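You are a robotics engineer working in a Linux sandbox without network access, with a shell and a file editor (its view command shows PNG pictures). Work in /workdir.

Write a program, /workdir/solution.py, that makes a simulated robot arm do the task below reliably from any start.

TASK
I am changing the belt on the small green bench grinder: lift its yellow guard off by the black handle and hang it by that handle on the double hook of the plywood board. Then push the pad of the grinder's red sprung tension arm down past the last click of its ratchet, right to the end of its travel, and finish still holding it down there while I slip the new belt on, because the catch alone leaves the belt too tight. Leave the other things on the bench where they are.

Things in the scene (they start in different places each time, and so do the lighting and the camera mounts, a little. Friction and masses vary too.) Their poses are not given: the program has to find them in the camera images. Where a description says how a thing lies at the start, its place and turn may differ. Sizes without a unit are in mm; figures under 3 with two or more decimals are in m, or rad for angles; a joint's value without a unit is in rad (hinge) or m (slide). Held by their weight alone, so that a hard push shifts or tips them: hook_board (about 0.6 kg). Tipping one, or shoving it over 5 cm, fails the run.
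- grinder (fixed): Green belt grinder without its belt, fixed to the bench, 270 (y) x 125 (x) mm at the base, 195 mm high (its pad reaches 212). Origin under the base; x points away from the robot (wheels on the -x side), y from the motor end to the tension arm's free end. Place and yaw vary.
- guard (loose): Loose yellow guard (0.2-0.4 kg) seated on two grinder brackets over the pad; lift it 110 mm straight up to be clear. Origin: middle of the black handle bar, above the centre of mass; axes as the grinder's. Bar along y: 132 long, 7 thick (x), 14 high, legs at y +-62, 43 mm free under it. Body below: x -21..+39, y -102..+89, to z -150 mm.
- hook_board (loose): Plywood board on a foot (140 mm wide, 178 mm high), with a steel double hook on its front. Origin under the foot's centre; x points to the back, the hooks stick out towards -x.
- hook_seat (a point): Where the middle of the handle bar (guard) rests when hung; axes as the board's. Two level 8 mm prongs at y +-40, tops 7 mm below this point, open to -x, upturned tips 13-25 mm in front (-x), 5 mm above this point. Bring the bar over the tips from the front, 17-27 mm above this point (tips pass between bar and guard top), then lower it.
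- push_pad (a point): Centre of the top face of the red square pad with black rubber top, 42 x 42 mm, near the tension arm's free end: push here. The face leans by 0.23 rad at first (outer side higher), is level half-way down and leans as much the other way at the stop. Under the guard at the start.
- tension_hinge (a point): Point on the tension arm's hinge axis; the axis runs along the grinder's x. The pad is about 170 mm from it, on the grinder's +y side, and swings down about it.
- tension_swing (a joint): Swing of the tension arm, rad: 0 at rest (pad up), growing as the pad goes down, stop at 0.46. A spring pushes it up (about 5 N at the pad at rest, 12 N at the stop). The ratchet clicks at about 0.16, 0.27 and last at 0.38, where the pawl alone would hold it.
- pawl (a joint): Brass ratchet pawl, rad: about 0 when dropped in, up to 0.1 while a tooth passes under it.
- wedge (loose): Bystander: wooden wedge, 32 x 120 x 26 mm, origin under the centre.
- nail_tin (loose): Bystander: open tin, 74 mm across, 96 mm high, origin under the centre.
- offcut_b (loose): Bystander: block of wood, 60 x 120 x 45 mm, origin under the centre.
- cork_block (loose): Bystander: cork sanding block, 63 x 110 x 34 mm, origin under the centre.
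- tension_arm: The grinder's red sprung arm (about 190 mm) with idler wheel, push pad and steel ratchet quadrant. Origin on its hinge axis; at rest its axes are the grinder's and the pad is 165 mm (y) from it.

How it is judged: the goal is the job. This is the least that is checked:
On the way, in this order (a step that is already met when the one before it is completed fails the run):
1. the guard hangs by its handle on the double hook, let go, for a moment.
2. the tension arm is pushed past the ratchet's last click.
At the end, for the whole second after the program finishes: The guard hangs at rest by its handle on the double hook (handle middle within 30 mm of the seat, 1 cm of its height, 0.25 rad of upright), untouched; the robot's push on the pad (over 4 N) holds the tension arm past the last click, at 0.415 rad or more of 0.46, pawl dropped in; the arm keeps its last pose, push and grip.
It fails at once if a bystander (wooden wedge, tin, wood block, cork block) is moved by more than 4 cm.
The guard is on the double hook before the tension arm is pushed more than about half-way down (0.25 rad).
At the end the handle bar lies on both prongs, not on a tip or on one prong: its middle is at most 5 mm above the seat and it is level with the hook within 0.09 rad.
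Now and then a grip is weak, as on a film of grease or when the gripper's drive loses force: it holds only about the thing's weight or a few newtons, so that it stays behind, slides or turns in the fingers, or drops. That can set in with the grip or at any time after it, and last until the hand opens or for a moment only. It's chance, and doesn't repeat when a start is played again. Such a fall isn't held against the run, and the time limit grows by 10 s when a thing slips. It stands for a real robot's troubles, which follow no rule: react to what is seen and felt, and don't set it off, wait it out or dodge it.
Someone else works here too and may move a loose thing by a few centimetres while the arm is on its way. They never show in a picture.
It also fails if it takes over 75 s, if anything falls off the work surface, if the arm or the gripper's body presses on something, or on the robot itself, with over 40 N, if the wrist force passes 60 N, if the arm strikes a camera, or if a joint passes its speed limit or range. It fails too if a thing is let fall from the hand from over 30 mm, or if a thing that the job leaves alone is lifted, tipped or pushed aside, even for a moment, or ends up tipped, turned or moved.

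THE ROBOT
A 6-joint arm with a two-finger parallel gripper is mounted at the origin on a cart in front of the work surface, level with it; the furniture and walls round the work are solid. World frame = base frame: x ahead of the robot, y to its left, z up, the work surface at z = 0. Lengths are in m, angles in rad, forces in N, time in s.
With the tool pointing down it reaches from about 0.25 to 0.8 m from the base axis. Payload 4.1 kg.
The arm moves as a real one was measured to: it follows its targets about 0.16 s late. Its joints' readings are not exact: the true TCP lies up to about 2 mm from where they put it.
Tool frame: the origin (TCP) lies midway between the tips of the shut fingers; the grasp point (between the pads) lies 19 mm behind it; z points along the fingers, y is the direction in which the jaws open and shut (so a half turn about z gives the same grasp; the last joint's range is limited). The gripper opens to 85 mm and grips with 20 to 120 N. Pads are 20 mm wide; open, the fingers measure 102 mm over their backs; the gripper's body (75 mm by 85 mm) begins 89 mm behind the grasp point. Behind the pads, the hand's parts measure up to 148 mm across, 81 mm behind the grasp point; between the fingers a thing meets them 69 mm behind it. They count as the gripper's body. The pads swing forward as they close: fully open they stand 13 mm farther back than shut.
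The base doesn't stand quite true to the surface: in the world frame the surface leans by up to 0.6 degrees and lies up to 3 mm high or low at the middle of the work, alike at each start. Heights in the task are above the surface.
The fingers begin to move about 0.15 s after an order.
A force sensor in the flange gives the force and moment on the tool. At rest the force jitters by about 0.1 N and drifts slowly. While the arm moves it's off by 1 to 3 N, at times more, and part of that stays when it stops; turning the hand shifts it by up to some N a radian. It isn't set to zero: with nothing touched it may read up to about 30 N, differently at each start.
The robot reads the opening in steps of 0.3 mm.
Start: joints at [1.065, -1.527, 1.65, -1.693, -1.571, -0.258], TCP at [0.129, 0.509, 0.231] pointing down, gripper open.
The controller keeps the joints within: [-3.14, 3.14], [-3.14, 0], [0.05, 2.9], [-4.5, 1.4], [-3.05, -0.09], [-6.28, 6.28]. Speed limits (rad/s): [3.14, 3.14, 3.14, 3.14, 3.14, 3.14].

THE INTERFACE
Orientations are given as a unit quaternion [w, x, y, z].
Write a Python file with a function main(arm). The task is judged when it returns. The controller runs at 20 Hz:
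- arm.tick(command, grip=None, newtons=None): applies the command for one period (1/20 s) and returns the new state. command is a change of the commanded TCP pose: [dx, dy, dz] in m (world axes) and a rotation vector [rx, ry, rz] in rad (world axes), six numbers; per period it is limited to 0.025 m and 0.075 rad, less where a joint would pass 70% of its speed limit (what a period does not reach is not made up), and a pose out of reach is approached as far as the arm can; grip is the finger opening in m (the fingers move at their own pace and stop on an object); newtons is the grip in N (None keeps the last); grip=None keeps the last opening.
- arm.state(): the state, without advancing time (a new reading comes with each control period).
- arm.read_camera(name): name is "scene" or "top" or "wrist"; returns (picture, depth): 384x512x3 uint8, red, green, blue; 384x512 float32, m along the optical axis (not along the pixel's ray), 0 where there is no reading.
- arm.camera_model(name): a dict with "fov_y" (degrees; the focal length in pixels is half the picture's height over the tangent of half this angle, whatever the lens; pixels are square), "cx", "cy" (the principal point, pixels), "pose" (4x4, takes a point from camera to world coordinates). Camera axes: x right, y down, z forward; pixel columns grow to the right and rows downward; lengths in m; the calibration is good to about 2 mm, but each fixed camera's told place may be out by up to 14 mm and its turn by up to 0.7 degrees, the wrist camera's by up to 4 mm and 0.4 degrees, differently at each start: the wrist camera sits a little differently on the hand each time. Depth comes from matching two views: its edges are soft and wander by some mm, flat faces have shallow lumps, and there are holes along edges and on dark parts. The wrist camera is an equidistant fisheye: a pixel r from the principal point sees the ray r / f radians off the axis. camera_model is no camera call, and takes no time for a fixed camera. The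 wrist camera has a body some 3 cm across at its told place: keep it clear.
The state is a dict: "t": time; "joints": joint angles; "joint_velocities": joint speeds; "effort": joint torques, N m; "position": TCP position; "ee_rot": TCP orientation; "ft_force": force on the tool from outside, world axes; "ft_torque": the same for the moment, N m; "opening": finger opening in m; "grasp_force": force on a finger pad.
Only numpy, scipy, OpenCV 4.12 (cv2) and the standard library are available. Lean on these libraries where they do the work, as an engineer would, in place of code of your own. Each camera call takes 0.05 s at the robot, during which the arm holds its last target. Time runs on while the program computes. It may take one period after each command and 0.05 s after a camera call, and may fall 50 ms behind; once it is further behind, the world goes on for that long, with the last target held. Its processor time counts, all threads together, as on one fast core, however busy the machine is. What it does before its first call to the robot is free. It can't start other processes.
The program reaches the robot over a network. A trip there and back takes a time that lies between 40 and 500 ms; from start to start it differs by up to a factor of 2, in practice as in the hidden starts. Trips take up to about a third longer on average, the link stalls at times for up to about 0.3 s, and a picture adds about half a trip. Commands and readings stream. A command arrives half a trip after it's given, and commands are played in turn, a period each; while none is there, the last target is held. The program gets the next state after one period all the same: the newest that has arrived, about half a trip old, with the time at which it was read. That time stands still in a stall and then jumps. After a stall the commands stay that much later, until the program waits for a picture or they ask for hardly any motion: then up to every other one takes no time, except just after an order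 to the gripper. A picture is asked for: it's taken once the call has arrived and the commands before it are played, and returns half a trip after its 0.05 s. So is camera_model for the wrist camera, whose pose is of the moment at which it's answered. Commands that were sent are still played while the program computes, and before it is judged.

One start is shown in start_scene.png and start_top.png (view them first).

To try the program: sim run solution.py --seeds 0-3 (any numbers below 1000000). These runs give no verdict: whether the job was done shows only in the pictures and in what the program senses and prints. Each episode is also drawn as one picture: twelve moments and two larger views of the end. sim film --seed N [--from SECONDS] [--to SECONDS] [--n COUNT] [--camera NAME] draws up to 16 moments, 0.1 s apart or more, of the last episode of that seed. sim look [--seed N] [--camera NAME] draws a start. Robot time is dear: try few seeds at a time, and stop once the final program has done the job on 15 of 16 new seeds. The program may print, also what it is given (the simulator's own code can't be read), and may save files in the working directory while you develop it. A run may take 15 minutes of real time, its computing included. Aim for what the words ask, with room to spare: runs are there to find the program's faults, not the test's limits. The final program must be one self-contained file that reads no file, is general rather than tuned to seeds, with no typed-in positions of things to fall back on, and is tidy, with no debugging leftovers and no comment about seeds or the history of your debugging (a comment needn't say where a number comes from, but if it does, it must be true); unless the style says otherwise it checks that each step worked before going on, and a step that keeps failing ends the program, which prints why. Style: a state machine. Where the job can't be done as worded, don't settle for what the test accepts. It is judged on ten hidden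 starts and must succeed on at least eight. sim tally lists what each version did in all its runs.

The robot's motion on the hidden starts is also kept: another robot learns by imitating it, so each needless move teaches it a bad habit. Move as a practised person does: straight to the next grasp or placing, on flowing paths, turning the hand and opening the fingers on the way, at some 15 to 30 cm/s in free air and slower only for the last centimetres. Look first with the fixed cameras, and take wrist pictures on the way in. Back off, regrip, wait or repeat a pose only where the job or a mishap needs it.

```bash
cd /workdir; ls -la; sim --help; nproc; python3 -V
```

View /workdir/start_scene.png

View /workdir/start_top.png

```text
total 636
drwxr-xr-x  3 agent agent   4096 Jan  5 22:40 .
drwxr-xr-x 23 root  root    4096 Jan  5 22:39 ..
drwxr-xr-x  2 agent agent   4096 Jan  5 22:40 pics
-rw-r--r--  1 agent agent 347845 Jan  1  1970 start_scene.png
-rw-r--r--  1 agent agent 288691 Jan  1  1970 start_top.png
usage: sim [-h] {run,look,film,tally} ...

positional arguments:
  {run,look,film,tally}

options:
  -h, --help            show this help message and exit
4
Python 3.13.15
```

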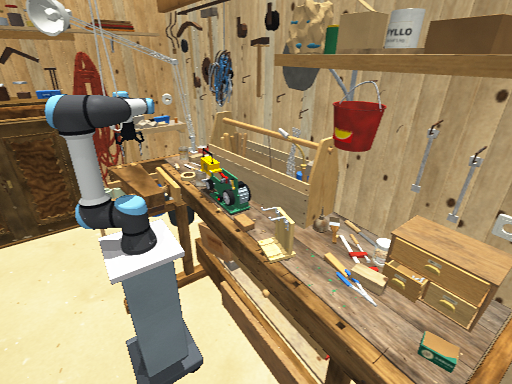

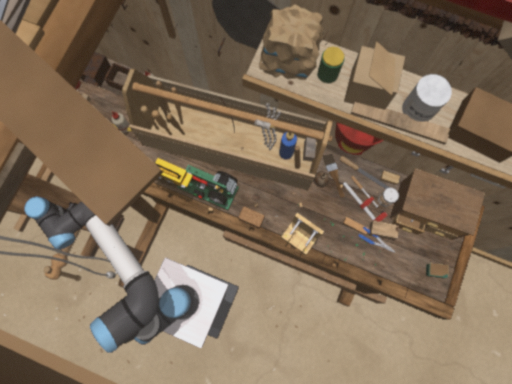

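```bash
cd /workdir; for c in run look film tally; do sim $c --help; done; ls pics; python3 -c "
import cv2
for n,(a,b,c,d) in dict(scene=(130,290,150,350),top=(120,280,130,350)).items():
    im=cv2.imread(f'start_{n}.png');print(im.shape);cv2.imwrite(f'pics/z_{n}.png',cv2.resize(im[a:b,c:d],None,fx=5,fy=5,interpolation=cv2.INTER_CUBIC))"; python3 -c "import matplotlib; print(1)"
```

View /workdir/pics/z_scene.png

View /workdir/pics/z_top.png

```text
usage: sim run [-h] [--seeds SEEDS] [--film] program

positional arguments:
  program

options:
  -h, --help     show this help message and exit
  --seeds SEEDS
  --film
usage: sim look [-h] [--seed SEED] [--camera CAMERA]

options:
  -h, --help       show this help message and exit
  --seed SEED
  --camera CAMERA
usage: sim film [-h] [--seed SEED] [--from START] [--to STOP] [--n N]
                [--camera CAMERA]

options:
  -h, --help       show this help message and exit
  --seed SEED
  --from START
  --to STOP
  --n N
  --camera CAMERA
usage: sim tally [-h] [program]

positional arguments:
  program

options:
  -h, --help  show this help message and exit
(384, 512, 3)
(384, 512, 3)
Traceback (most recent call last):
  File "<string>", line 1, in <module>
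    import matplotlib; print(1)
    ^^^^^^^^^^^^^^^^^
ModuleNotFoundError: No module named 'matplotlib'
```

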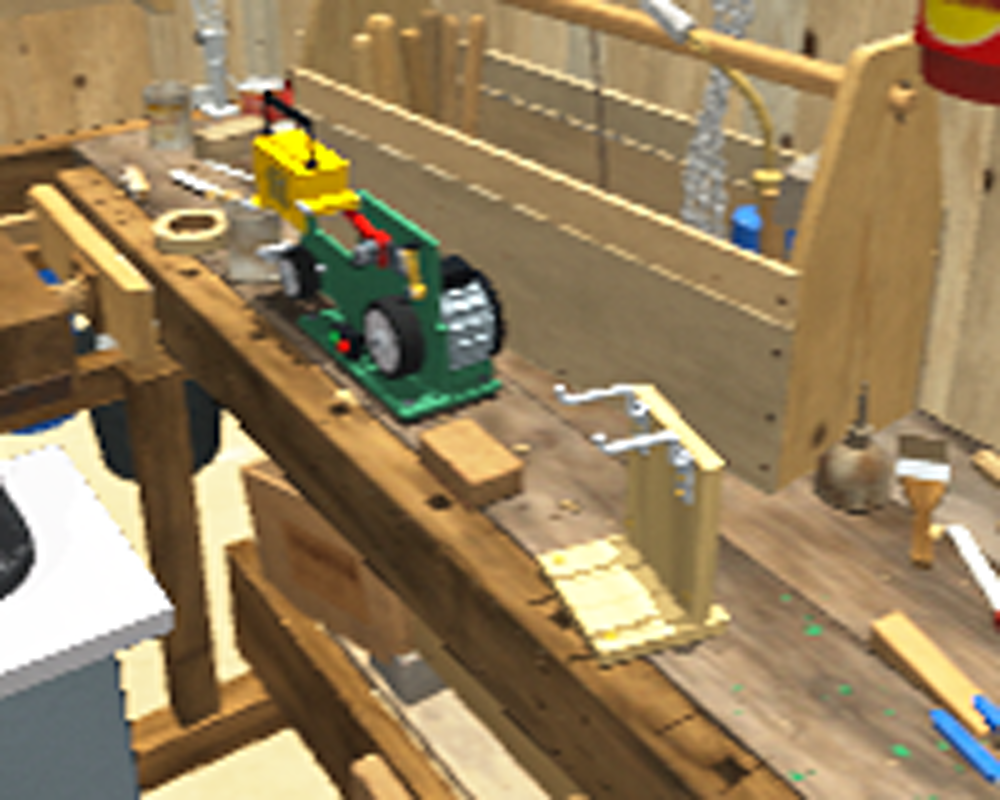

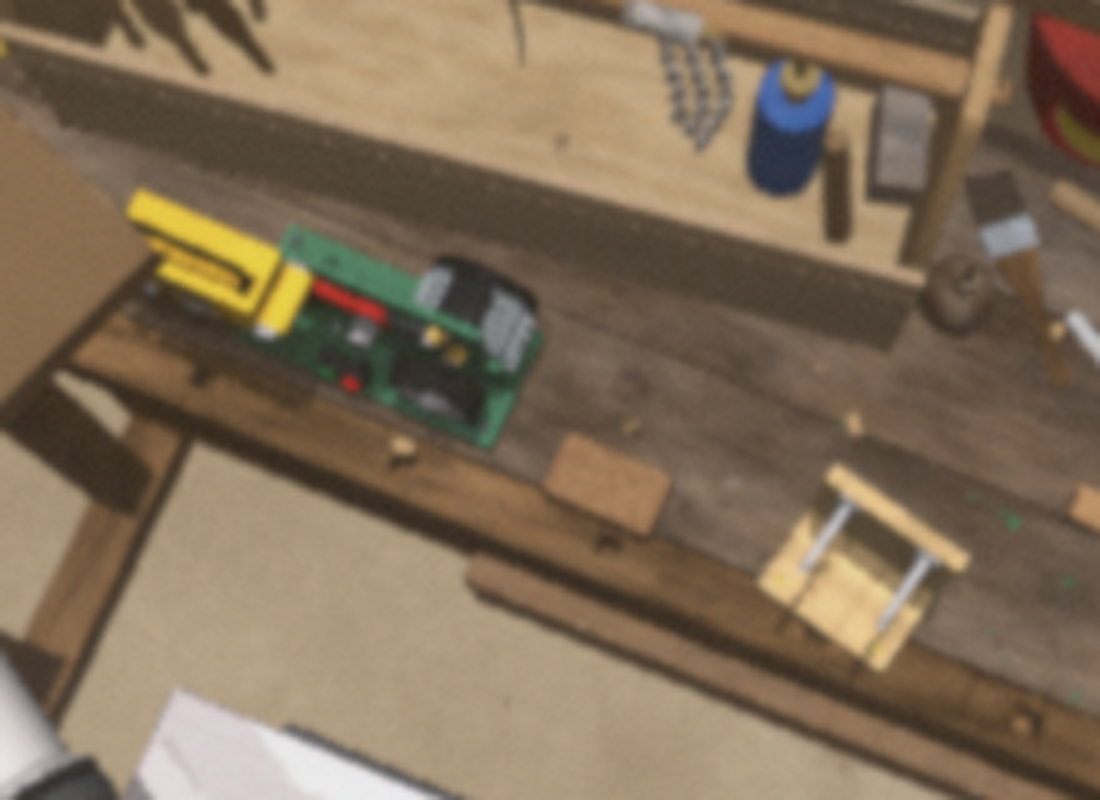

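```bash
cd /workdir; mkdir -p data; cat > cap.py <<'E'
import numpy as np, pickle, os, time
def main(arm):
    d={'s':arm.state()}
    for n in ('scene','top','wrist'):
        t=arm.state()['t']
        d[n]=(*arm.read_camera(n),arm.camera_model(n))
        print(n,t,arm.state()['t'])
    print(d['s'])
    for n in ('scene','top','wrist'): print(n,d[n][2])
    pickle.dump(d,open('data/cap_%d.pkl'%(abs(d['s']['ft_force'][0])*1e4),'wb'))
E
sim run cap.py --seeds 0-5 | cut -c1-900; ls -lt data pics
```

```text
seed 0: ran (2.02 s)
  peaks (forces smoothed over 0.04 s; joint_speed as a share of its limit): {'wrist_N': 0.01, 'joint_speed': 0.0}
  printed:
    scene 0.0 0.1417
    top 0.1417 0.3667
    wrist 0.3667 0.6667
    {'t': 0.0, 'joints': array([ 1.064904, -1.527096,  1.649604, -1.6932  , -1.5708  , -0.258108]), 'joint_velocities': array([ 1.50442317e-03, -7.75839801e-04, -2.03611081e-03, -1.03233272e-03,
           -1.95998895e-03,  7.46717598e-05]), 'effort': array([ 1.55812388e-01, -2.54052357e+01, -2.29196824e+01, -2.51901485e+00,
           -8.44532393e-03,  6.78166345e-03]), 'position': array([0.12876083, 0.50895055, 0.23115472]), 'ee_rot': array([ 2.21657083e-05,  7.89067981e-01,  6.14305884e-01, -4.72554178e-05]), 'ft_force': array([  3.96805667,   7.4877324 , -12.53309257]), 'ft_torque': array([ 0.19461676, -0.23981137, -0.08067048]), 'grasp_force': 0.0, 'opening': 0.08526399999999999}
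    scene {'fov_y': 70.90350775103198, 'cx': 255.01678029776548, 'cy': 186.46506589474006, 'pose': array([[ 0.82057198, -0.26849166,  0.50455312, -0.14258958],
           [-0.57033928, -0.32739631,  0.75334239, -1.14686612],
           [-0.03707732, -0.90593812, -0.42178358,  0.74153102],
           [ 0.        ,  0.        ,  0.        ,  1.        ]])}
    top {'fov_y': 47.040185335757, 'cx': 253.28050721442696, 'cy': 190.266481352272, 'pose': array([[ 0.36819178, -0.90429607,  0.2160635 ,  0.13871921],
           [-0.92971545, -0.3560989 ,  0.09392959, -0.29506569],
           [-0.00800018, -0.23546168, -0.97185071,  2.05075889],
           [ 0.        ,  0.        ,  0.        ,  1.        ]])}
    wrist {'fov_y': 59.342626361923216, 'cx': 256.5104003647572, 'cy': 193.77957505359936, 'pose': array([[ 9.69464239e-01, -2.35868105e-01, -6.71217297e-02,
             1.72921516e-01],
           [-2.45232181e-01, -9.33018014e-01, -2.63322167e-01,
             5.82001824e-01],
           [-5.16482390e-04,  2.71741832e-01, -9.62370048e-01,
             4.19338072e-01],
           [ 0.00000000e+00,  0.00000000e+00,  0.00000000e+00,
             1.00000000e+00]])}
seed 1: ran (1.82 s)
  peaks (forces smoothed over 0.04 s; joint_speed as a share of its limit): {'wrist_N': 0.01, 'joint_speed': 0.0}
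  printed:
    scene 0.0 0.1167
    top 0.1167 0.2583
    wrist 0.2583 0.4833
    {'t': 0.0, 'joints': array([ 1.064904, -1.527096,  1.649604, -1.6932  , -1.5708  , -0.258096]), 'joint_velocities': array([-0.00015706,  0.00039539, -0.00168175, -0.00013237,  0.0026634 ,
            0.00217108]), 'effort': array([ 1.59472555e-01, -2.54273687e+01, -2.29113286e+01, -2.51650826e+00,
            1.02060750e-02,  1.57480728e-02]), 'position': array([0.12876083, 0.50895055, 0.23115472]), 'ee_rot': array([ 2.21659918e-05,  7.89071667e-01,  6.14301149e-01, -4.72552849e-05]), 'ft_force': array([ 1.07668034, -7.237288  , -3.23449891]), 'ft_torque': array([-0.07386409,  0.02842336, -0.07387606]), 'grasp_force': 0.0, 'opening': 0.08526399999999999}
    scene {'fov_y': 70.90350775103198, 'cx': 255.01678029776548, 'cy': 186.46506589474006, 'pose': array([[ 0.82503768, -0.24202507,  0.51062383, -0.12293767],
           [-0.56504989, -0.34438163,  0.74974656, -1.12609844],
           [-0.005608  , -0.9070971 , -0.42088406,  0.73681581],
           [ 0.        ,  0.        ,  0.        ,  1.        ]])}
    top {'fov_y': 47.040185335757, 'cx': 253.28050721442696, 'cy': 190.266481352272, 'pose': array([[ 0.35649181, -0.91271757,  0.19965024,  0.12864585],
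           [-0.93406472, -0.34339078,  0.09800952, -0.30263304],
           [-0.02089696, -0.22142583, -0.97495329,  2.03980952],
           [ 0.        ,  0.        ,  0.        ,  1.        ]])}
    wrist {'fov_y': 59.342626361923216, 'cx': 256.5104003647572, 'cy': 193.77957505359936, 'pose': array([[ 9.69464270e-01, -2.35867991e-01, -6.71216797e-02,
             1.72920204e-01],
           [-2.45232058e-01, -9.33018049e-01, -2.63322155e-01,
             5.82002298e-01],
           [-5.16470920e-04,  2.71741809e-01, -9.62370055e-01,
             4.19335608e-01],
           [ 0.00000000e+00,  0.00000000e+00,  0.00000000e+00,
             1.00000000e+00]])}
seed 2: ran (1.91 s)
  peaks (forces smoothed over 0.04 s; joint_speed as a share of its limit): {'wrist_N': 0.01, 'joint_speed': 0.0}
  printed:
    scene 0.0 0.2167
    top 0.2167 0.375
    wrist 0.375 0.5833
    {'t': 0.0, 'joints': array([ 1.064904, -1.527096,  1.649604, -1.6932  , -1.5708  , -0.258096]), 'joint_velocities': array([-0.00045668, -0.0011047 ,  0.00189783,  0.0008345 ,  0.00149921,
           -0.001692  ]), 'effort': array([ 1.55873022e-01, -2.54422467e+01, -2.29203420e+01, -2.51935133e+00,
           -6.91379387e-03, -1.21279236e-02]), 'position': array([0.12876083, 0.50895055, 0.23115472]), 'ee_rot': array([ 2.21659918e-05,  7.89071667e-01,  6.14301149e-01, -4.72552849e-05]), 'ft_force': array([ -0.29792291,  -2.6764499 , -10.78191164]), 'ft_torque': array([ 0.07785769,  0.15402254, -0.03903213]), 'grasp_force': 0.0, 'opening': 0.08526399999999999}
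    scene {'fov_y': 70.90350775103198, 'cx': 255.01678029776548, 'cy': 186.46506589474006, 'pose': array([[ 0.82782949, -0.23942063,  0.50732247, -0.14982088],
           [-0.56097846, -0.35133618,  0.74957725, -1.14072666],
           [-0.00122352, -0.90511914, -0.42515627,  0.74222012],
           [ 0.        ,  0.        ,  0.        ,  1.        ]])}
    top {'fov_y': 47.040185335757, 'cx': 253.28050721442696, 'cy': 190.266481352272, 'pose': array([[ 0.35331126, -0.91008313,  0.21660989,  0.12177633],
           [-0.93535792, -0.33953836,  0.09909221, -0.31434161],
           [-0.01663478, -0.23761817, -0.97121619,  2.07747924],
           [ 0.        ,  0.        ,  0.        ,  1.        ]])}
    wrist {'fov_y': 59.342626361923216, 'cx': 256.5104003647572, 'cy': 193.77957505359936, 'pose': array([[ 9.69464230e-01, -2.35868157e-01, -6.71216774e-02,
             1.72920859e-01],
           [-2.45232217e-01, -9.33018019e-01, -2.63322113e-01,
             5.82004296e-01],
           [-5.16432857e-04,  2.71741768e-01, -9.62370067e-01,
             4.19333592e-01],
           [ 0.00000000e+00,  0.00000000e+00,  0.00000000e+00,
             1.00000000e+00]])}
seed 3: ran (1.89 s)
  peaks (forces smoothed over 0.04 s; joint_speed as a share of its limit): {'wrist_N': 0.01, 'joint_speed': 0.0}
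  printed:
    scene 0.0 0.1333
    top 0.1333 0.3083
    wrist 0.3083 0.5583
    {'t': 0.0, 'joints': array([ 1.064904, -1.527096,  1.649604, -1.6932  , -1.5708  , -0.258096]), 'joint_velocities': array([-0.00085235,  0.00117231,  0.00063289,  0.00131277, -0.00043127,
           -0.00112778]), 'effort': array([ 1.41746265e-01, -2.54672433e+01, -2.29241445e+01, -2.50041530e+00,
            1.05099749e-03, -2.39023165e-03]), 'position': array([0.12876083, 0.50895055, 0.23115472]), 'ee_rot': array([ 2.21659918e-05,  7.89071667e-01,  6.14301149e-01, -4.72552849e-05]), 'ft_force': array([3.56435449, 0.0581815 , 0.47450044]), 'ft_torque': array([-0.00307701, -0.04611585, -0.02060641]), 'grasp_force': 0.0, 'opening': 0.08526399999999999}
    scene {'fov_y': 70.90350775103198, 'cx': 255.01678029776548, 'cy': 186.46506589474006, 'pose': array([[ 0.84121026, -0.21083352,  0.49791017, -0.13768503],
           [-0.54012578, -0.37037951,  0.75570044, -1.12729059],
           [ 0.02508874, -0.90463708, -0.42544366,  0.74724074],
           [ 0.        ,  0.        ,  0.        ,  1.        ]])}
    top {'fov_y': 47.040185335757, 'cx': 253.28050721442696, 'cy': 190.266481352272, 'pose': array([[ 0.39663824, -0.89512256,  0.20355271,  0.13612337],
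           [-0.9179659 , -0.38577281,  0.09229275, -0.31420572],
           [-0.00408822, -0.22346128, -0.97470423,  2.07076817],
           [ 0.        ,  0.        ,  0.        ,  1.        ]])}
    wrist {'fov_y': 59.342626361923216, 'cx': 256.5104003647572, 'cy': 193.77957505359936, 'pose': array([[ 9.69464246e-01, -2.35868060e-01, -6.71217802e-02,
             1.72921533e-01],
           [-2.45232152e-01, -9.33017945e-01, -2.63322436e-01,
             5.82003006e-01],
           [-5.16473278e-04,  2.71742105e-01, -9.62369971e-01,
             4.19336321e-01],
           [ 0.00000000e+00,  0.00000000e+00,  0.00000000e+00,
             1.00000000e+00]])}
seed 4: ran (1.85 s)
  peaks (forces smoothed over 0.04 s; joint_speed as a share of its limit): {'wrist_N': 0.01, 'joint_speed': 0.0}
  printed:
    scene 0.0 0.125
    top 0.125 0.2917
    wrist 0.2917 0.5167
    {'t': 0.0, 'joints': array([ 1.064904, -1.527096,  1.649604, -1.6932  , -1.5708  , -0.258096]), 'joint_velocities': array([ 4.03722483e-05,  5.40794751e-04, -3.13443863e-04, -1.10483767e-03,
           -1.06556240e-03,  6.46193558e-04]), 'effort': array([ 1.52929470e-01, -2.54553426e+01, -2.29242201e+01, -2.51265795e+00,
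           -2.20084636e-02, -9.20605953e-03]), 'position': array([0.12876083, 0.50895055, 0.23115472]), 'ee_rot': array([ 2.21659918e-05,  7.89071667e-01,  6.14301149e-01, -4.72552849e-05]), 'ft_force': array([-8.95311124, -0.81478439, -2.67026504]), 'ft_torque': array([ 0.00515543,  0.28146524, -0.08815896]), 'grasp_force': 0.0, 'opening': 0.08526399999999999}
    scene {'fov_y': 70.90350775103198, 'cx': 255.01678029776548, 'cy': 186.46506589474006, 'pose': array([[ 8.26911632e-01, -2.53560202e-01,  5.01920687e-01,
            -1.32126945e-01],
           [-5.62330850e-01, -3.71146043e-01,  7.38941560e-01,
            -1.11908009e+00],
           [-1.08029422e-03, -8.93284859e-01, -4.49489704e-01,
             7.65659143e-01],
           [ 0.00000000e+00,  0.00000000e+00,  0.00000000e+00,
             1.00000000e+00]])}
    top {'fov_y': 47.040185335757, 'cx': 253.28050721442696, 'cy': 190.266481352272, 'pose': array([[ 0.31335092, -0.92454502,  0.21685872,  0.13250477],
           [-0.9494791 , -0.30085083,  0.08932089, -0.30552228],
           [-0.01733906, -0.2338916 , -0.97210806,  2.03289875],
           [ 0.        ,  0.        ,  0.        ,  1.        ]])}
    wrist {'fov_y': 59.342626361923216, 'cx': 256.5104003647572, 'cy': 193.77957505359936, 'pose': array([[ 9.69464269e-01, -2.35868005e-01, -6.71216511e-02,
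             1.72919313e-01],
           [-2.45232064e-01, -9.33018041e-01, -2.63322180e-01,
             5.82001534e-01],
           [-5.16434005e-04,  2.71741826e-01, -9.62370050e-01,
             4.19335423e-01],
           [ 0.00000000e+00,  0.00000000e+00,  0.00000000e+00,
             1.00000000e+00]])}
seed 5: ran (2.1 s)
  peaks (forces smoothed over 0.04 s; joint_speed as a share of its limit): {'wrist_N': 0.01, 'joint_speed': 0.0}
  printed:
    scene 0.0 0.1167
    top 0.1167 0.4833
    wrist 0.4833 0.7583
    {'t': 0.0, 'joints': array([ 1.064904, -1.527096,  1.649604, -1.6932  , -1.5708  , -0.258096]), 'joint_velocities': array([ 9.55831120e-04,  2.50754231e-03, -8.01397364e-04, -2.17681403e-03,
            7.83868433e-04,  3.68951580e-05]), 'effort': array([ 1.54598999e-01, -2.54862774e+01, -2.29411259e+01, -2.50487850e+00,
           -2.65385710e-02,  7.88824661e-03]), 'position': array([0.12876083, 0.50895055, 0.23115472]), 'ee_rot': array([ 2.21659918e-05,  7.89071667e-01,  6.14301149e-01, -4.72552849e-05]), 'ft_force': array([ 1.65566782, -8.78605083, -1.73883039]), 'ft_torque': array([-0.52628984, -0.17150787,  0.35550631]), 'grasp_force': 0.0, 'opening': 0.08526399999999999}
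    scene {'fov_y': 70.90350775103198, 'cx': 255.01678029776548, 'cy': 186.46506589474006, 'pose': array([[ 0.81888559, -0.24921892,  0.51702642, -0.13186154],
           [-0.57375564, -0.33159879,  0.74889699, -1.11413142],
           [-0.01519396, -0.90990778, -0.41453223,  0.7398242 ],
           [ 0.        ,  0.        ,  0.        ,  1.        ]])}
    top {'fov_y': 47.040185335757, 'cx': 253.28050721442696, 'cy': 190.266481352272, 'pose': array([[ 0.33314165, -0.91627556,  0.22238649,  0.10930488],
           [-0.9427985 , -0.32067646,  0.09109114, -0.30709382],
           [-0.01215047, -0.2400119 , -0.9706939 ,  2.06514925],
           [ 0.        ,  0.        ,  0.        ,  1.        ]])}
    wrist {'fov_y': 59.342626361923216, 'cx': 256.5104003647572, 'cy': 193.77957505359936, 'pose': array([[ 9.69464257e-01, -2.35868016e-01, -6.71217837e-02,
             1.72921706e-01],
           [-2.45232111e-01, -9.33017942e-01, -2.63322486e-01,
             5.82004178e-01],
           [-5.16476066e-04,  2.71742155e-01, -9.62369957e-01,
             4.19334928e-01],
           [ 0.00000000e+00,  0.00000000e+00,  0.00000000e+00,
             1.00000000e+00]])}
6 run
data:
total 24216
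-rw-r--r-- 1 agent agent 4130485 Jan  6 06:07 cap_16556.pkl
-rw-r--r-- 1 agent agent 4130485 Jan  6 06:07 cap_89531.pkl
-rw-r--r-- 1 agent agent 4130485 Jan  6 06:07 cap_39680.pkl
-rw-r--r-- 1 agent agent 4130485 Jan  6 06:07 cap_2979.pkl
-rw-r--r-- 1 agent agent 4130485 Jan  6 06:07 cap_10766.pkl
-rw-r--r-- 1 agent agent 4130485 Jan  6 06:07 cap_35643.pkl

pics:
total 1780
-rw-r--r-- 1 agent agent  798084 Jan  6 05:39 z_top.png
-rw-r--r-- 1 agent agent 1021773 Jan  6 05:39 z_scene.png
```

```bash
cd /workdir; i=0; for k in 39680 10766 2979 35643 89531 16556; do mv data/cap_$k.pkl data/s$i.pkl; i=$((i+1)); done
cat > u.py <<'E'
import numpy as np,cv2,pickle
def cloud(dep,m,fish=False):
    f=192/np.tan(np.radians(m['fov_y'])/2)
    v,u=np.mgrid[:384,:512]; x=(u-m['cx'])/f;y=(v-m['cy'])/f
    if fish:
        r=np.hypot(x,y)+1e-9;k=np.tan(r)/r;x=x*k;y=y*k
    P=np.stack([x*dep,y*dep,dep],-1)
    return P@m['pose'][:3,:3].T+m['pose'][:3,3]
def ortho(P,C,xr,yr,res,ax=(0,1,2),rad=1):
    W=int((yr[1]-yr[0])/res);H=int((xr[1]-xr[0])/res)
    im=np.zeros((H,W,3),np.uint8)
    o=np.argsort(P[:,ax[2]]);P=P[o];C=C[o]
    r=((xr[1]-P[:,ax[0]])/res).astype(int);c=((yr[1]-P[:,ax[1]])/res).astype(int)
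    for a,b,col in zip(r,c,C):
        if 0<=a<H and 0<=b<W: im[max(a-rad,0):a+rad+1,max(b-rad,0):b+rad+1]=col
    return im
def jet(z,a,b): return cv2.applyColorMap((np.clip((z-a)/(b-a),0,1)*255).astype(np.uint8),cv2.COLORMAP_TURBO)
E
cat > v1.py <<'E'
from u import *
rows=[]
for s in range(6):
    d=pickle.load(open(f'data/s{s}.pkl','rb'));r=[]
    for n in('top','scene'):
        im,dep,m=d[n];P=cloud(dep,m);k=(dep>0)&(P[...,2]<.45)&(P[...,2]>-.05)
        if n=='top': r.append(ortho(P[k],im[k][:,::-1],(.15,.9),(-.65,.65),.0025))
        r.append(ortho(P[k],jet(P[k][:,2],-.02,.35)[:,0],(.15,.9),(-.65,.65),.0025))
    rows.append(np.hstack(r))
cv2.imwrite('pics/a.png',np.vstack(rows))
d=pickle.load(open(f'data/s0.pkl','rb'))
cv2.imwrite('pics/b.png',np.vstack([np.hstack([d[n][0][...,::-1],jet(d[n][1],0,b)]) for n,b in(('wrist',1),('scene',2.5),('top',3))]))
E
python3 v1.py
```

View /workdir/pics/a.png

View /workdir/pics/b.png

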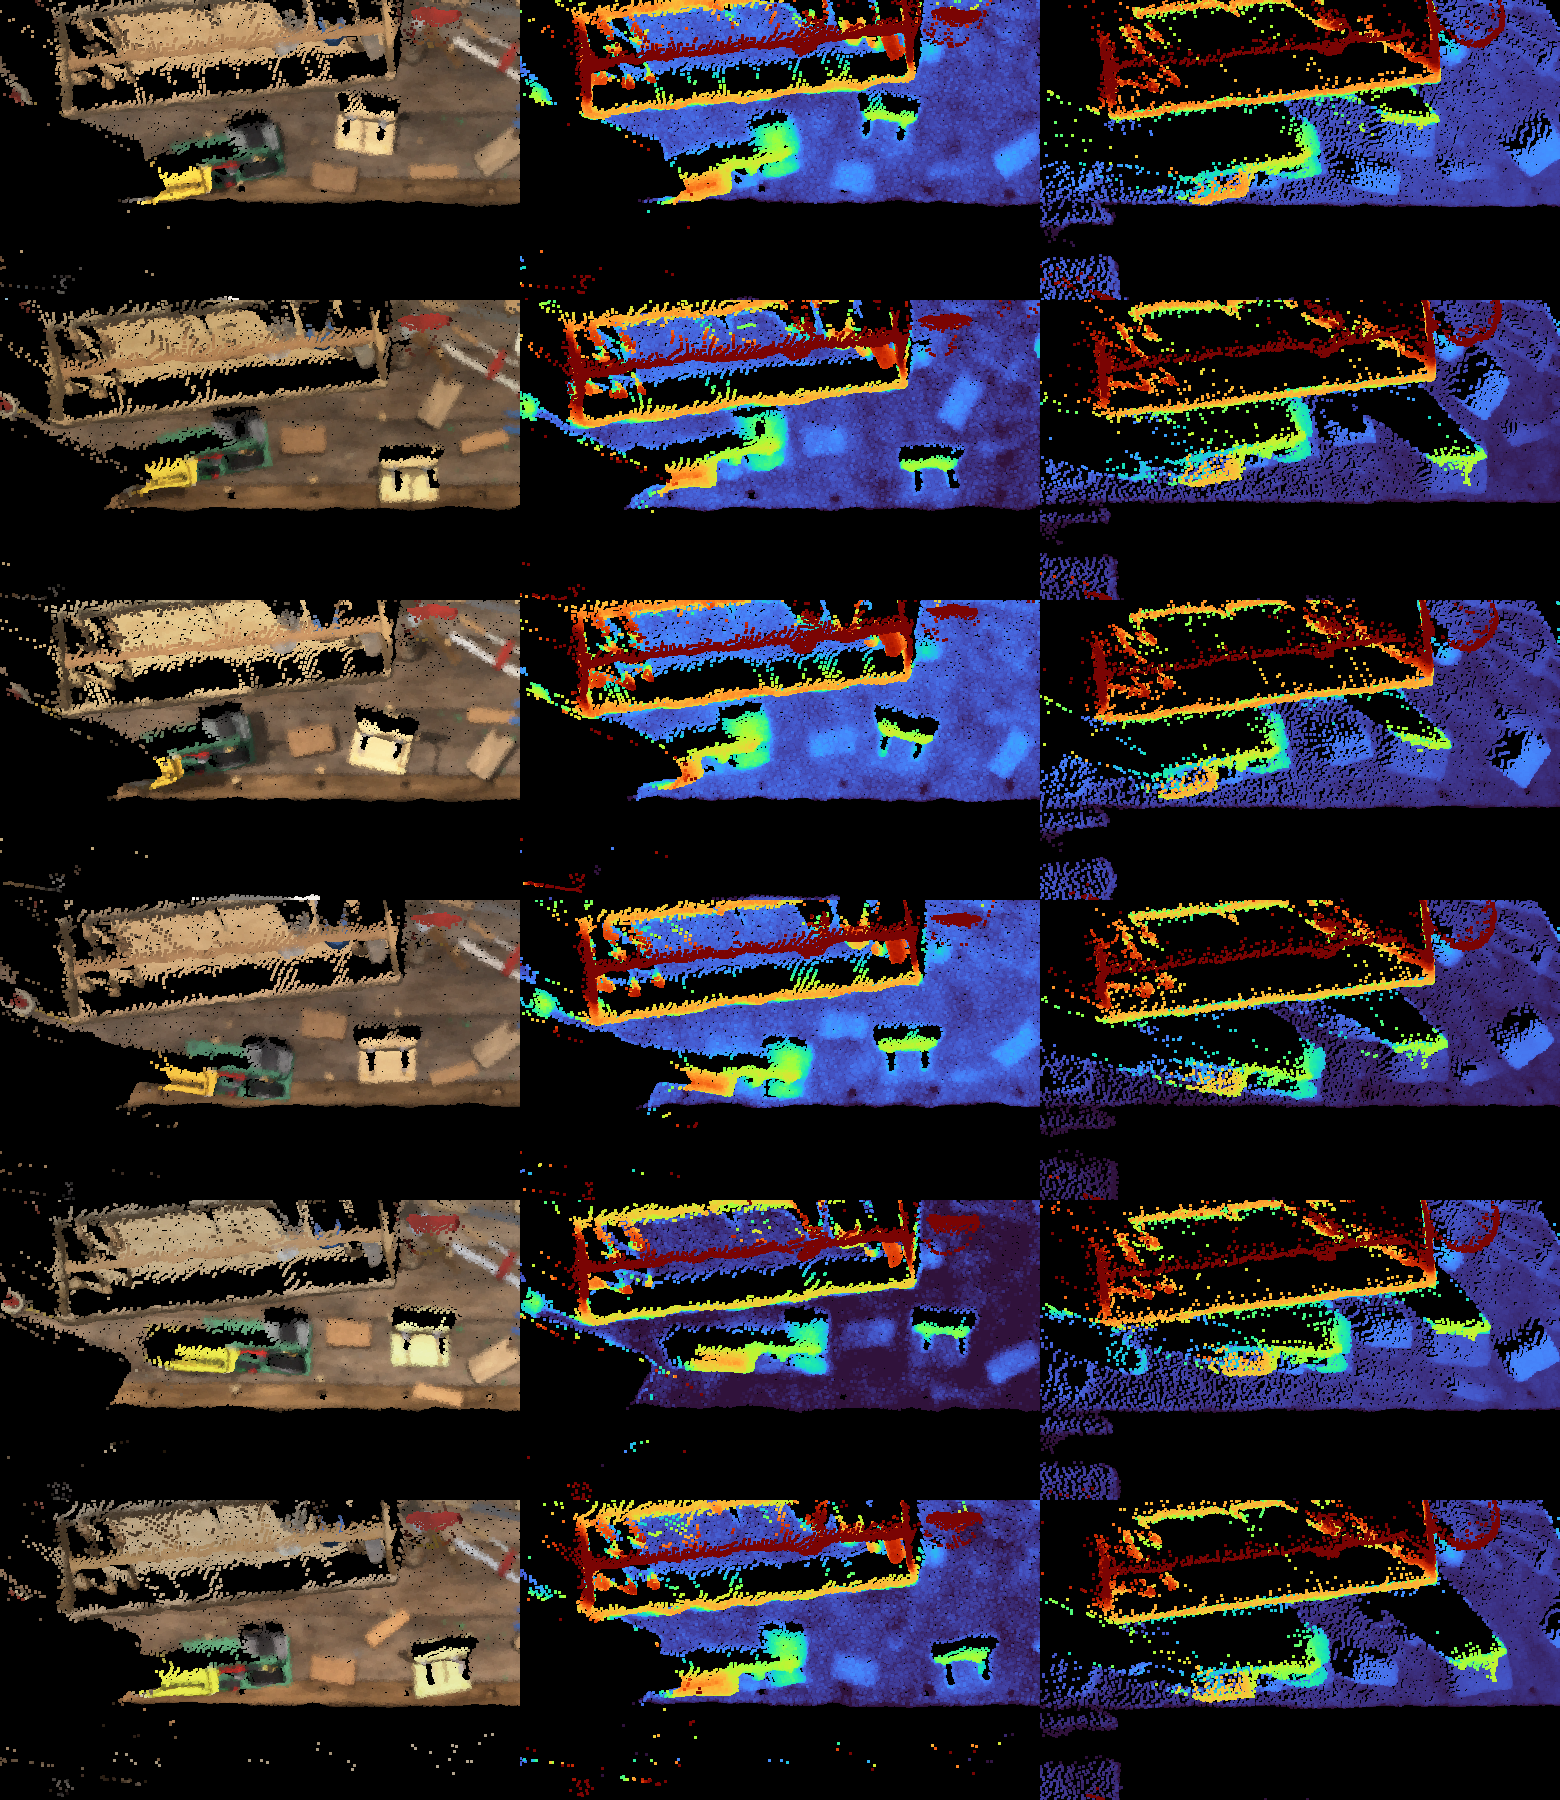

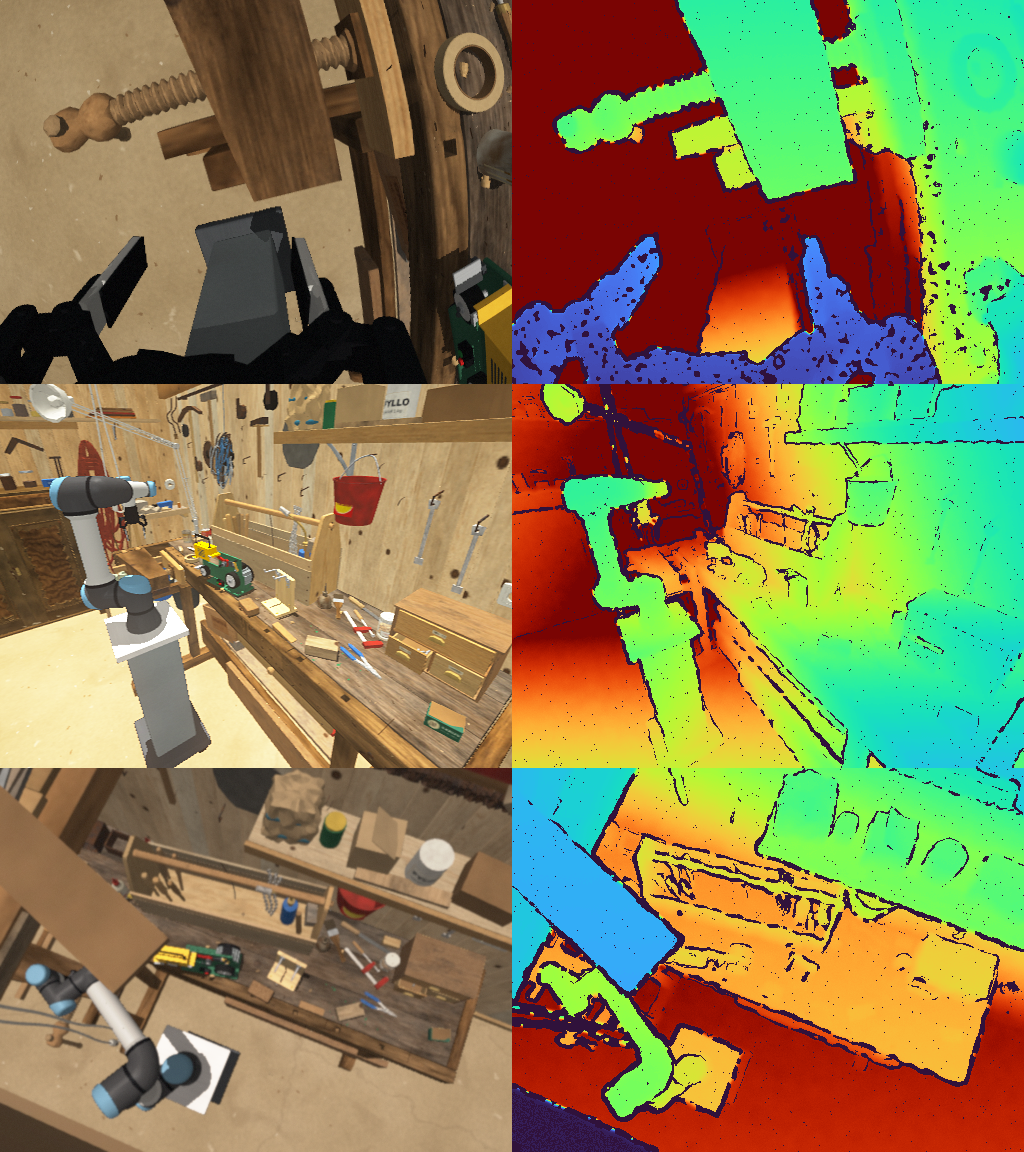

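```bash
cd /workdir; cat > base.py <<'E'
import cv2
import numpy as np
from scipy import ndimage
from scipy.spatial.transform import Rotation as Rot

class View:
    def __init__(self, picture, depth, model, fisheye=False):
        self.rgb=picture; self.hsv=cv2.cvtColor(picture,cv2.COLOR_RGB2HSV)
        self.pose=model['pose']
        f=192/np.tan(np.radians(model['fov_y'])/2)
        v,u=np.mgrid[:384,:512]; x=(u-model['cx'])/f;y=(v-model['cy'])/f
        if fisheye:
            r=np.hypot(x,y)+1e-9;k=np.tan(r)/r;x=x*k;y=y*k
        self.xyz=np.stack([x*depth,y*depth,depth],-1)@self.pose[:3,:3].T+self.pose[:3,3]
        self.valid=depth>0
    def yellow(self):
        return cv2.inRange(self.hsv,(19,150,90),(36,255,255))>0

def clusters(p,cell):
    ij=((p[:,:2]-p[:,:2].min(0))/cell).astype(int)
    g=np.zeros(ij.max(0)+1,bool);g[tuple(ij.T)]=True
    l,n=ndimage.label(g,np.ones((3,3)));l=l[tuple(ij.T)]
    return sorted((p[l==i] for i in range(1,n+1)),key=len,reverse=True)

def level(v):
    P=v.xyz;r=np.hypot(P[...,0],P[...,1])
    near=v.valid&(r<.85)&(P[...,0]>.25)
    z=P[near&(abs(P[...,2])<.06)][:,2]
    dz=np.median(z)
    c=v.pose[:3,3]
    v.xyz=P-[0,0,dz]
    return near,dz

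def coarse(v):
    near,dz=level(v);P=v.xyz
    g=P[near&v.yellow()&(P[...,2]>.17)&(P[...,2]<.28)]
    G=None
    if len(g)>10:
        g=clusters(g,.025)[0];G=(np.median(g,0),len(g))
    B=[]
    for c in clusters(P[near&(P[...,2]>.125)&(P[...,2]<.3)],.012):
        if len(c)<25: continue
        top=np.percentile(c[:,2],95)
        m=np.median(c[:,:2],0);w,V=np.linalg.eigh(np.cov(c[:,:2].T));a=V[:,1]*np.sign(V[1,1])
        s=(c[:,:2]-m)@a;lo,hi=np.percentile(s,[1,99])
        if .1<hi-lo<.19 and .15<top<.21: B.append(np.round([*(m+a*(lo+hi)/2),np.arctan2(-a[0],a[1]),hi-lo,top,len(c)],3))
    return G,B,dz
E
cat > t.py <<'E'
from base import *;import pickle
np.set_printoptions(precision=3,suppress=True)
for s in range(6):
    d=pickle.load(open(f'data/s{s}.pkl','rb'))
    for n in('top','scene'): print(s,n,coarse(View(*d[n])))
v=View(*d['scene']);P=v.xyz[v.valid]
from u import *
k=(P[:,2]>.3)&(P[:,2]<1.1)
v2=View(*d['top']);Q=v2.xyz[v2.valid];j=(Q[:,2]>.3)&(Q[:,2]<1.1)
cv2.imwrite('pics/a.png',np.vstack([ortho(X,jet(X[:,2],.3,1.1)[:,0],(-.2,1),(-1,1),.0025) for X in(P[k],Q[j])]))
E
python3 t.py
```

View /workdir/pics/a.png

```text
0 top ((array([0.431, 0.182, 0.219]), 442), [array([  0.606,  -0.274,  -0.157,   0.118,   0.166, 143.   ])], np.float64(0.009079317831696354))
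0 scene ((array([0.415, 0.176, 0.218]), 254), [array([  0.604,  -0.274,  -0.061,   0.138,   0.181, 195.   ])], np.float64(0.00630522498800995))
1 top ((array([0.455, 0.215, 0.214]), 422), [array([  0.487,  -0.37 ,   0.038,   0.124,   0.165, 145.   ])], np.float64(0.005234063138849665))
1 scene ((array([0.46 , 0.198, 0.216]), 258), [array([  0.502,  -0.392,   0.032,   0.139,   0.181, 287.   ])], np.float64(-0.005273433380065584))
2 top ((array([0.464, 0.226, 0.216]), 223), [array([  0.561,  -0.313,  -0.266,   0.129,   0.173, 142.   ])], np.float64(0.01583569873878865))
2 scene ((array([0.43 , 0.254, 0.219]), 220), [array([  0.547,  -0.309,  -0.193,   0.127,   0.181, 185.   ])], np.float64(-0.0021676534412879978))
3 top ((array([0.44 , 0.167, 0.214]), 319), [array([  0.535,  -0.319,   0.056,   0.133,   0.171, 178.   ])], np.float64(0.013999070461426344))
3 scene ((array([0.436, 0.176, 0.212]), 189), [array([  0.531,  -0.302,   0.081,   0.127,   0.183, 240.   ])], np.float64(-0.00921296627078605))
4 top ((array([0.493, 0.127, 0.219]), 453), [array([  0.572,  -0.406,  -0.064,   0.125,   0.167, 139.   ])], np.float64(-0.015168203187168938))
4 scene ((array([0.481, 0.112, 0.213]), 230), [array([  0.577,  -0.405,  -0.014,   0.134,   0.182, 268.   ])], np.float64(-0.0005821445395962077))
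5 top ((array([0.434, 0.176, 0.218]), 474), [array([  0.504,  -0.453,   0.107,   0.122,   0.166, 129.   ])], np.float64(0.0003625317503965775))
5 scene ((array([0.419, 0.16 , 0.213]), 243), [array([  0.501,  -0.45 ,   0.222,   0.129,   0.183, 349.   ])], np.float64(-0.004944129488498206))
```

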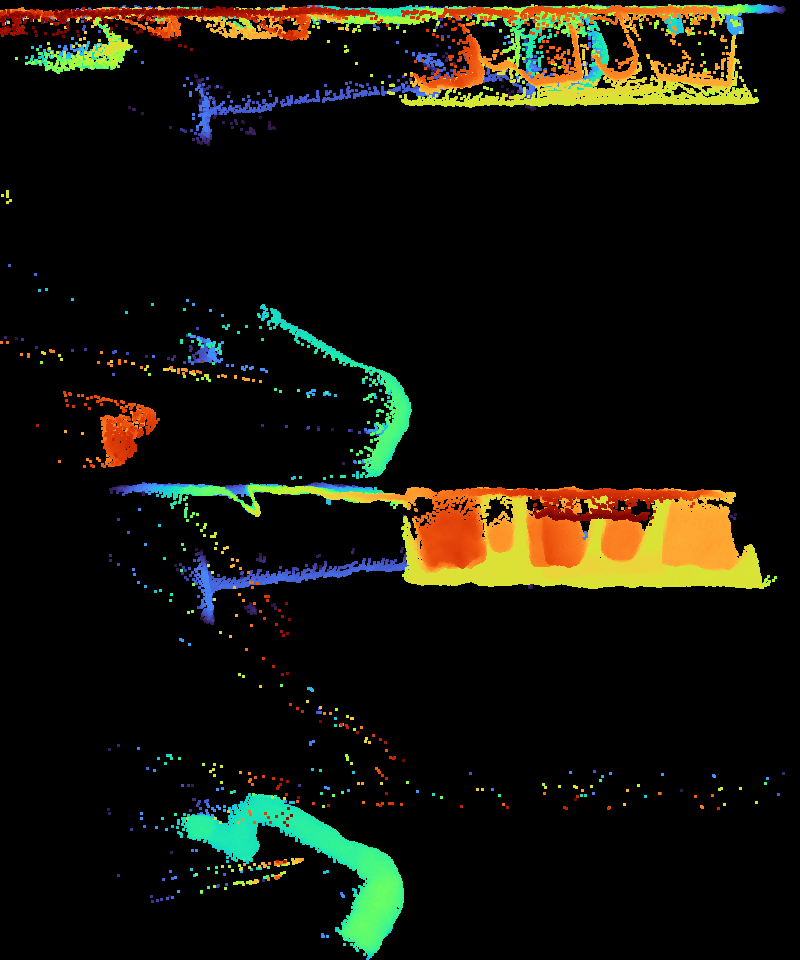

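```bash
cd /workdir; cat > mv.py <<'E'

import pickle
def down(yaw): return Rot.from_euler('z',yaw)*Rot.from_matrix([[0,1,0],[1,0,0],[0,0,-1]])
class M:
    def __init__(s,arm):
        s.arm=arm;s.s=arm.state();s.p=s.s['position'].copy();s.R=Rot.from_quat(s.s['ee_rot'],scalar_first=True);s.d={};s.log=[]
        s.key=int(abs(s.s['ft_force'][0])*1e4)
    def go(s,p,yaw,v=.25,**k):
        d=np.array(p)-s.p;r=(down(yaw)*s.R.inv()).as_rotvec()
        n=int(max(np.linalg.norm(d)/v,np.linalg.norm(r)/.6,.3)*20);w=np.diff((1-np.cos(np.linspace(0,np.pi,n+1)))/2)
        for a in w:
            s.s=s.arm.tick(np.r_[d*a,r*a],**k);s.p=s.p+d*a;s.log.append((s.p,s.s))
        s.R=down(yaw)
    def wait(s,n,**k):
        for i in range(n): s.s=s.arm.tick(np.zeros(6),**k);s.log.append((s.p,s.s))
    def snap(s,name):
        s.wait(6);s.d[name]=(*s.arm.read_camera('wrist'),s.arm.camera_model('wrist'));s.d[name+'_s']=s.arm.state()
    def save(s,n):
        s.d['log']=s.log;pickle.dump(s.d,open(f'data/{n}_{s.key}.pkl','wb'))
E
cat base.py mv.py > e1.py; cat >> e1.py <<'E'
def main(arm):
    m=M(arm)
    G,B,_=coarse(View(*arm.read_camera('scene'),arm.camera_model('scene')))
    g=G[0];b=B[0]
    m.go([.25,.42,.36],-.1)
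    m.go([g[0],g[1]+.02,.36],0);m.snap('g1')
    m.go([g[0],g[1]+.02,.31],0);m.snap('g2')
    m.go([g[0],g[1]-.12,.33],0);m.snap('g3')
    m.go([b[0]-.11,b[1],.30],0);m.snap('b1')
    m.go([b[0]-.11,b[1],.22],0);m.snap('b2')
    m.go([b[0]-.06,b[1]-.04,.22],0);m.snap('b3')
    m.save('e1')
E
sim run e1.py --seeds 0-2; cat > v2.py <<'E'
from u import *;import sys
d=pickle.load(open(sys.argv[1],'rb'));ns=sys.argv[2:]
t=[np.vstack([d[n][0][...,::-1],jet(np.where(d[n][1]>0,cloud(d[n][1],d[n][2],1)[...,2],-1),-.02,.3)]) for n in ns]
cv2.imwrite('pics/a.png',np.vstack([np.hstack(t[i:i+3]) for i in range(0,len(t),3)]))
E
python3 v2.py data/e1_39680.pkl g1 g2 g3 b1 b2 b3
```

View /workdir/pics/a.png

```text
seed 0: ran (9.84 s)
  peaks (forces smoothed over 0.04 s; joint_speed as a share of its limit): {'wrist_N': 2.43, 'joint_speed': 0.32}
seed 1: ran (9.92 s)
  peaks (forces smoothed over 0.04 s; joint_speed as a share of its limit): {'wrist_N': 2.45, 'joint_speed': 0.29}
seed 2: ran (9.57 s)
  peaks (forces smoothed over 0.04 s; joint_speed as a share of its limit): {'wrist_N': 2.44, 'joint_speed': 0.29}
seed 0 drawn, picture: /workdir/pics/film_9_0.png
seed 1 drawn, picture: /workdir/pics/film_9_1.png
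seed 2 drawn, picture: /workdir/pics/film_9_2.png
3 run
```

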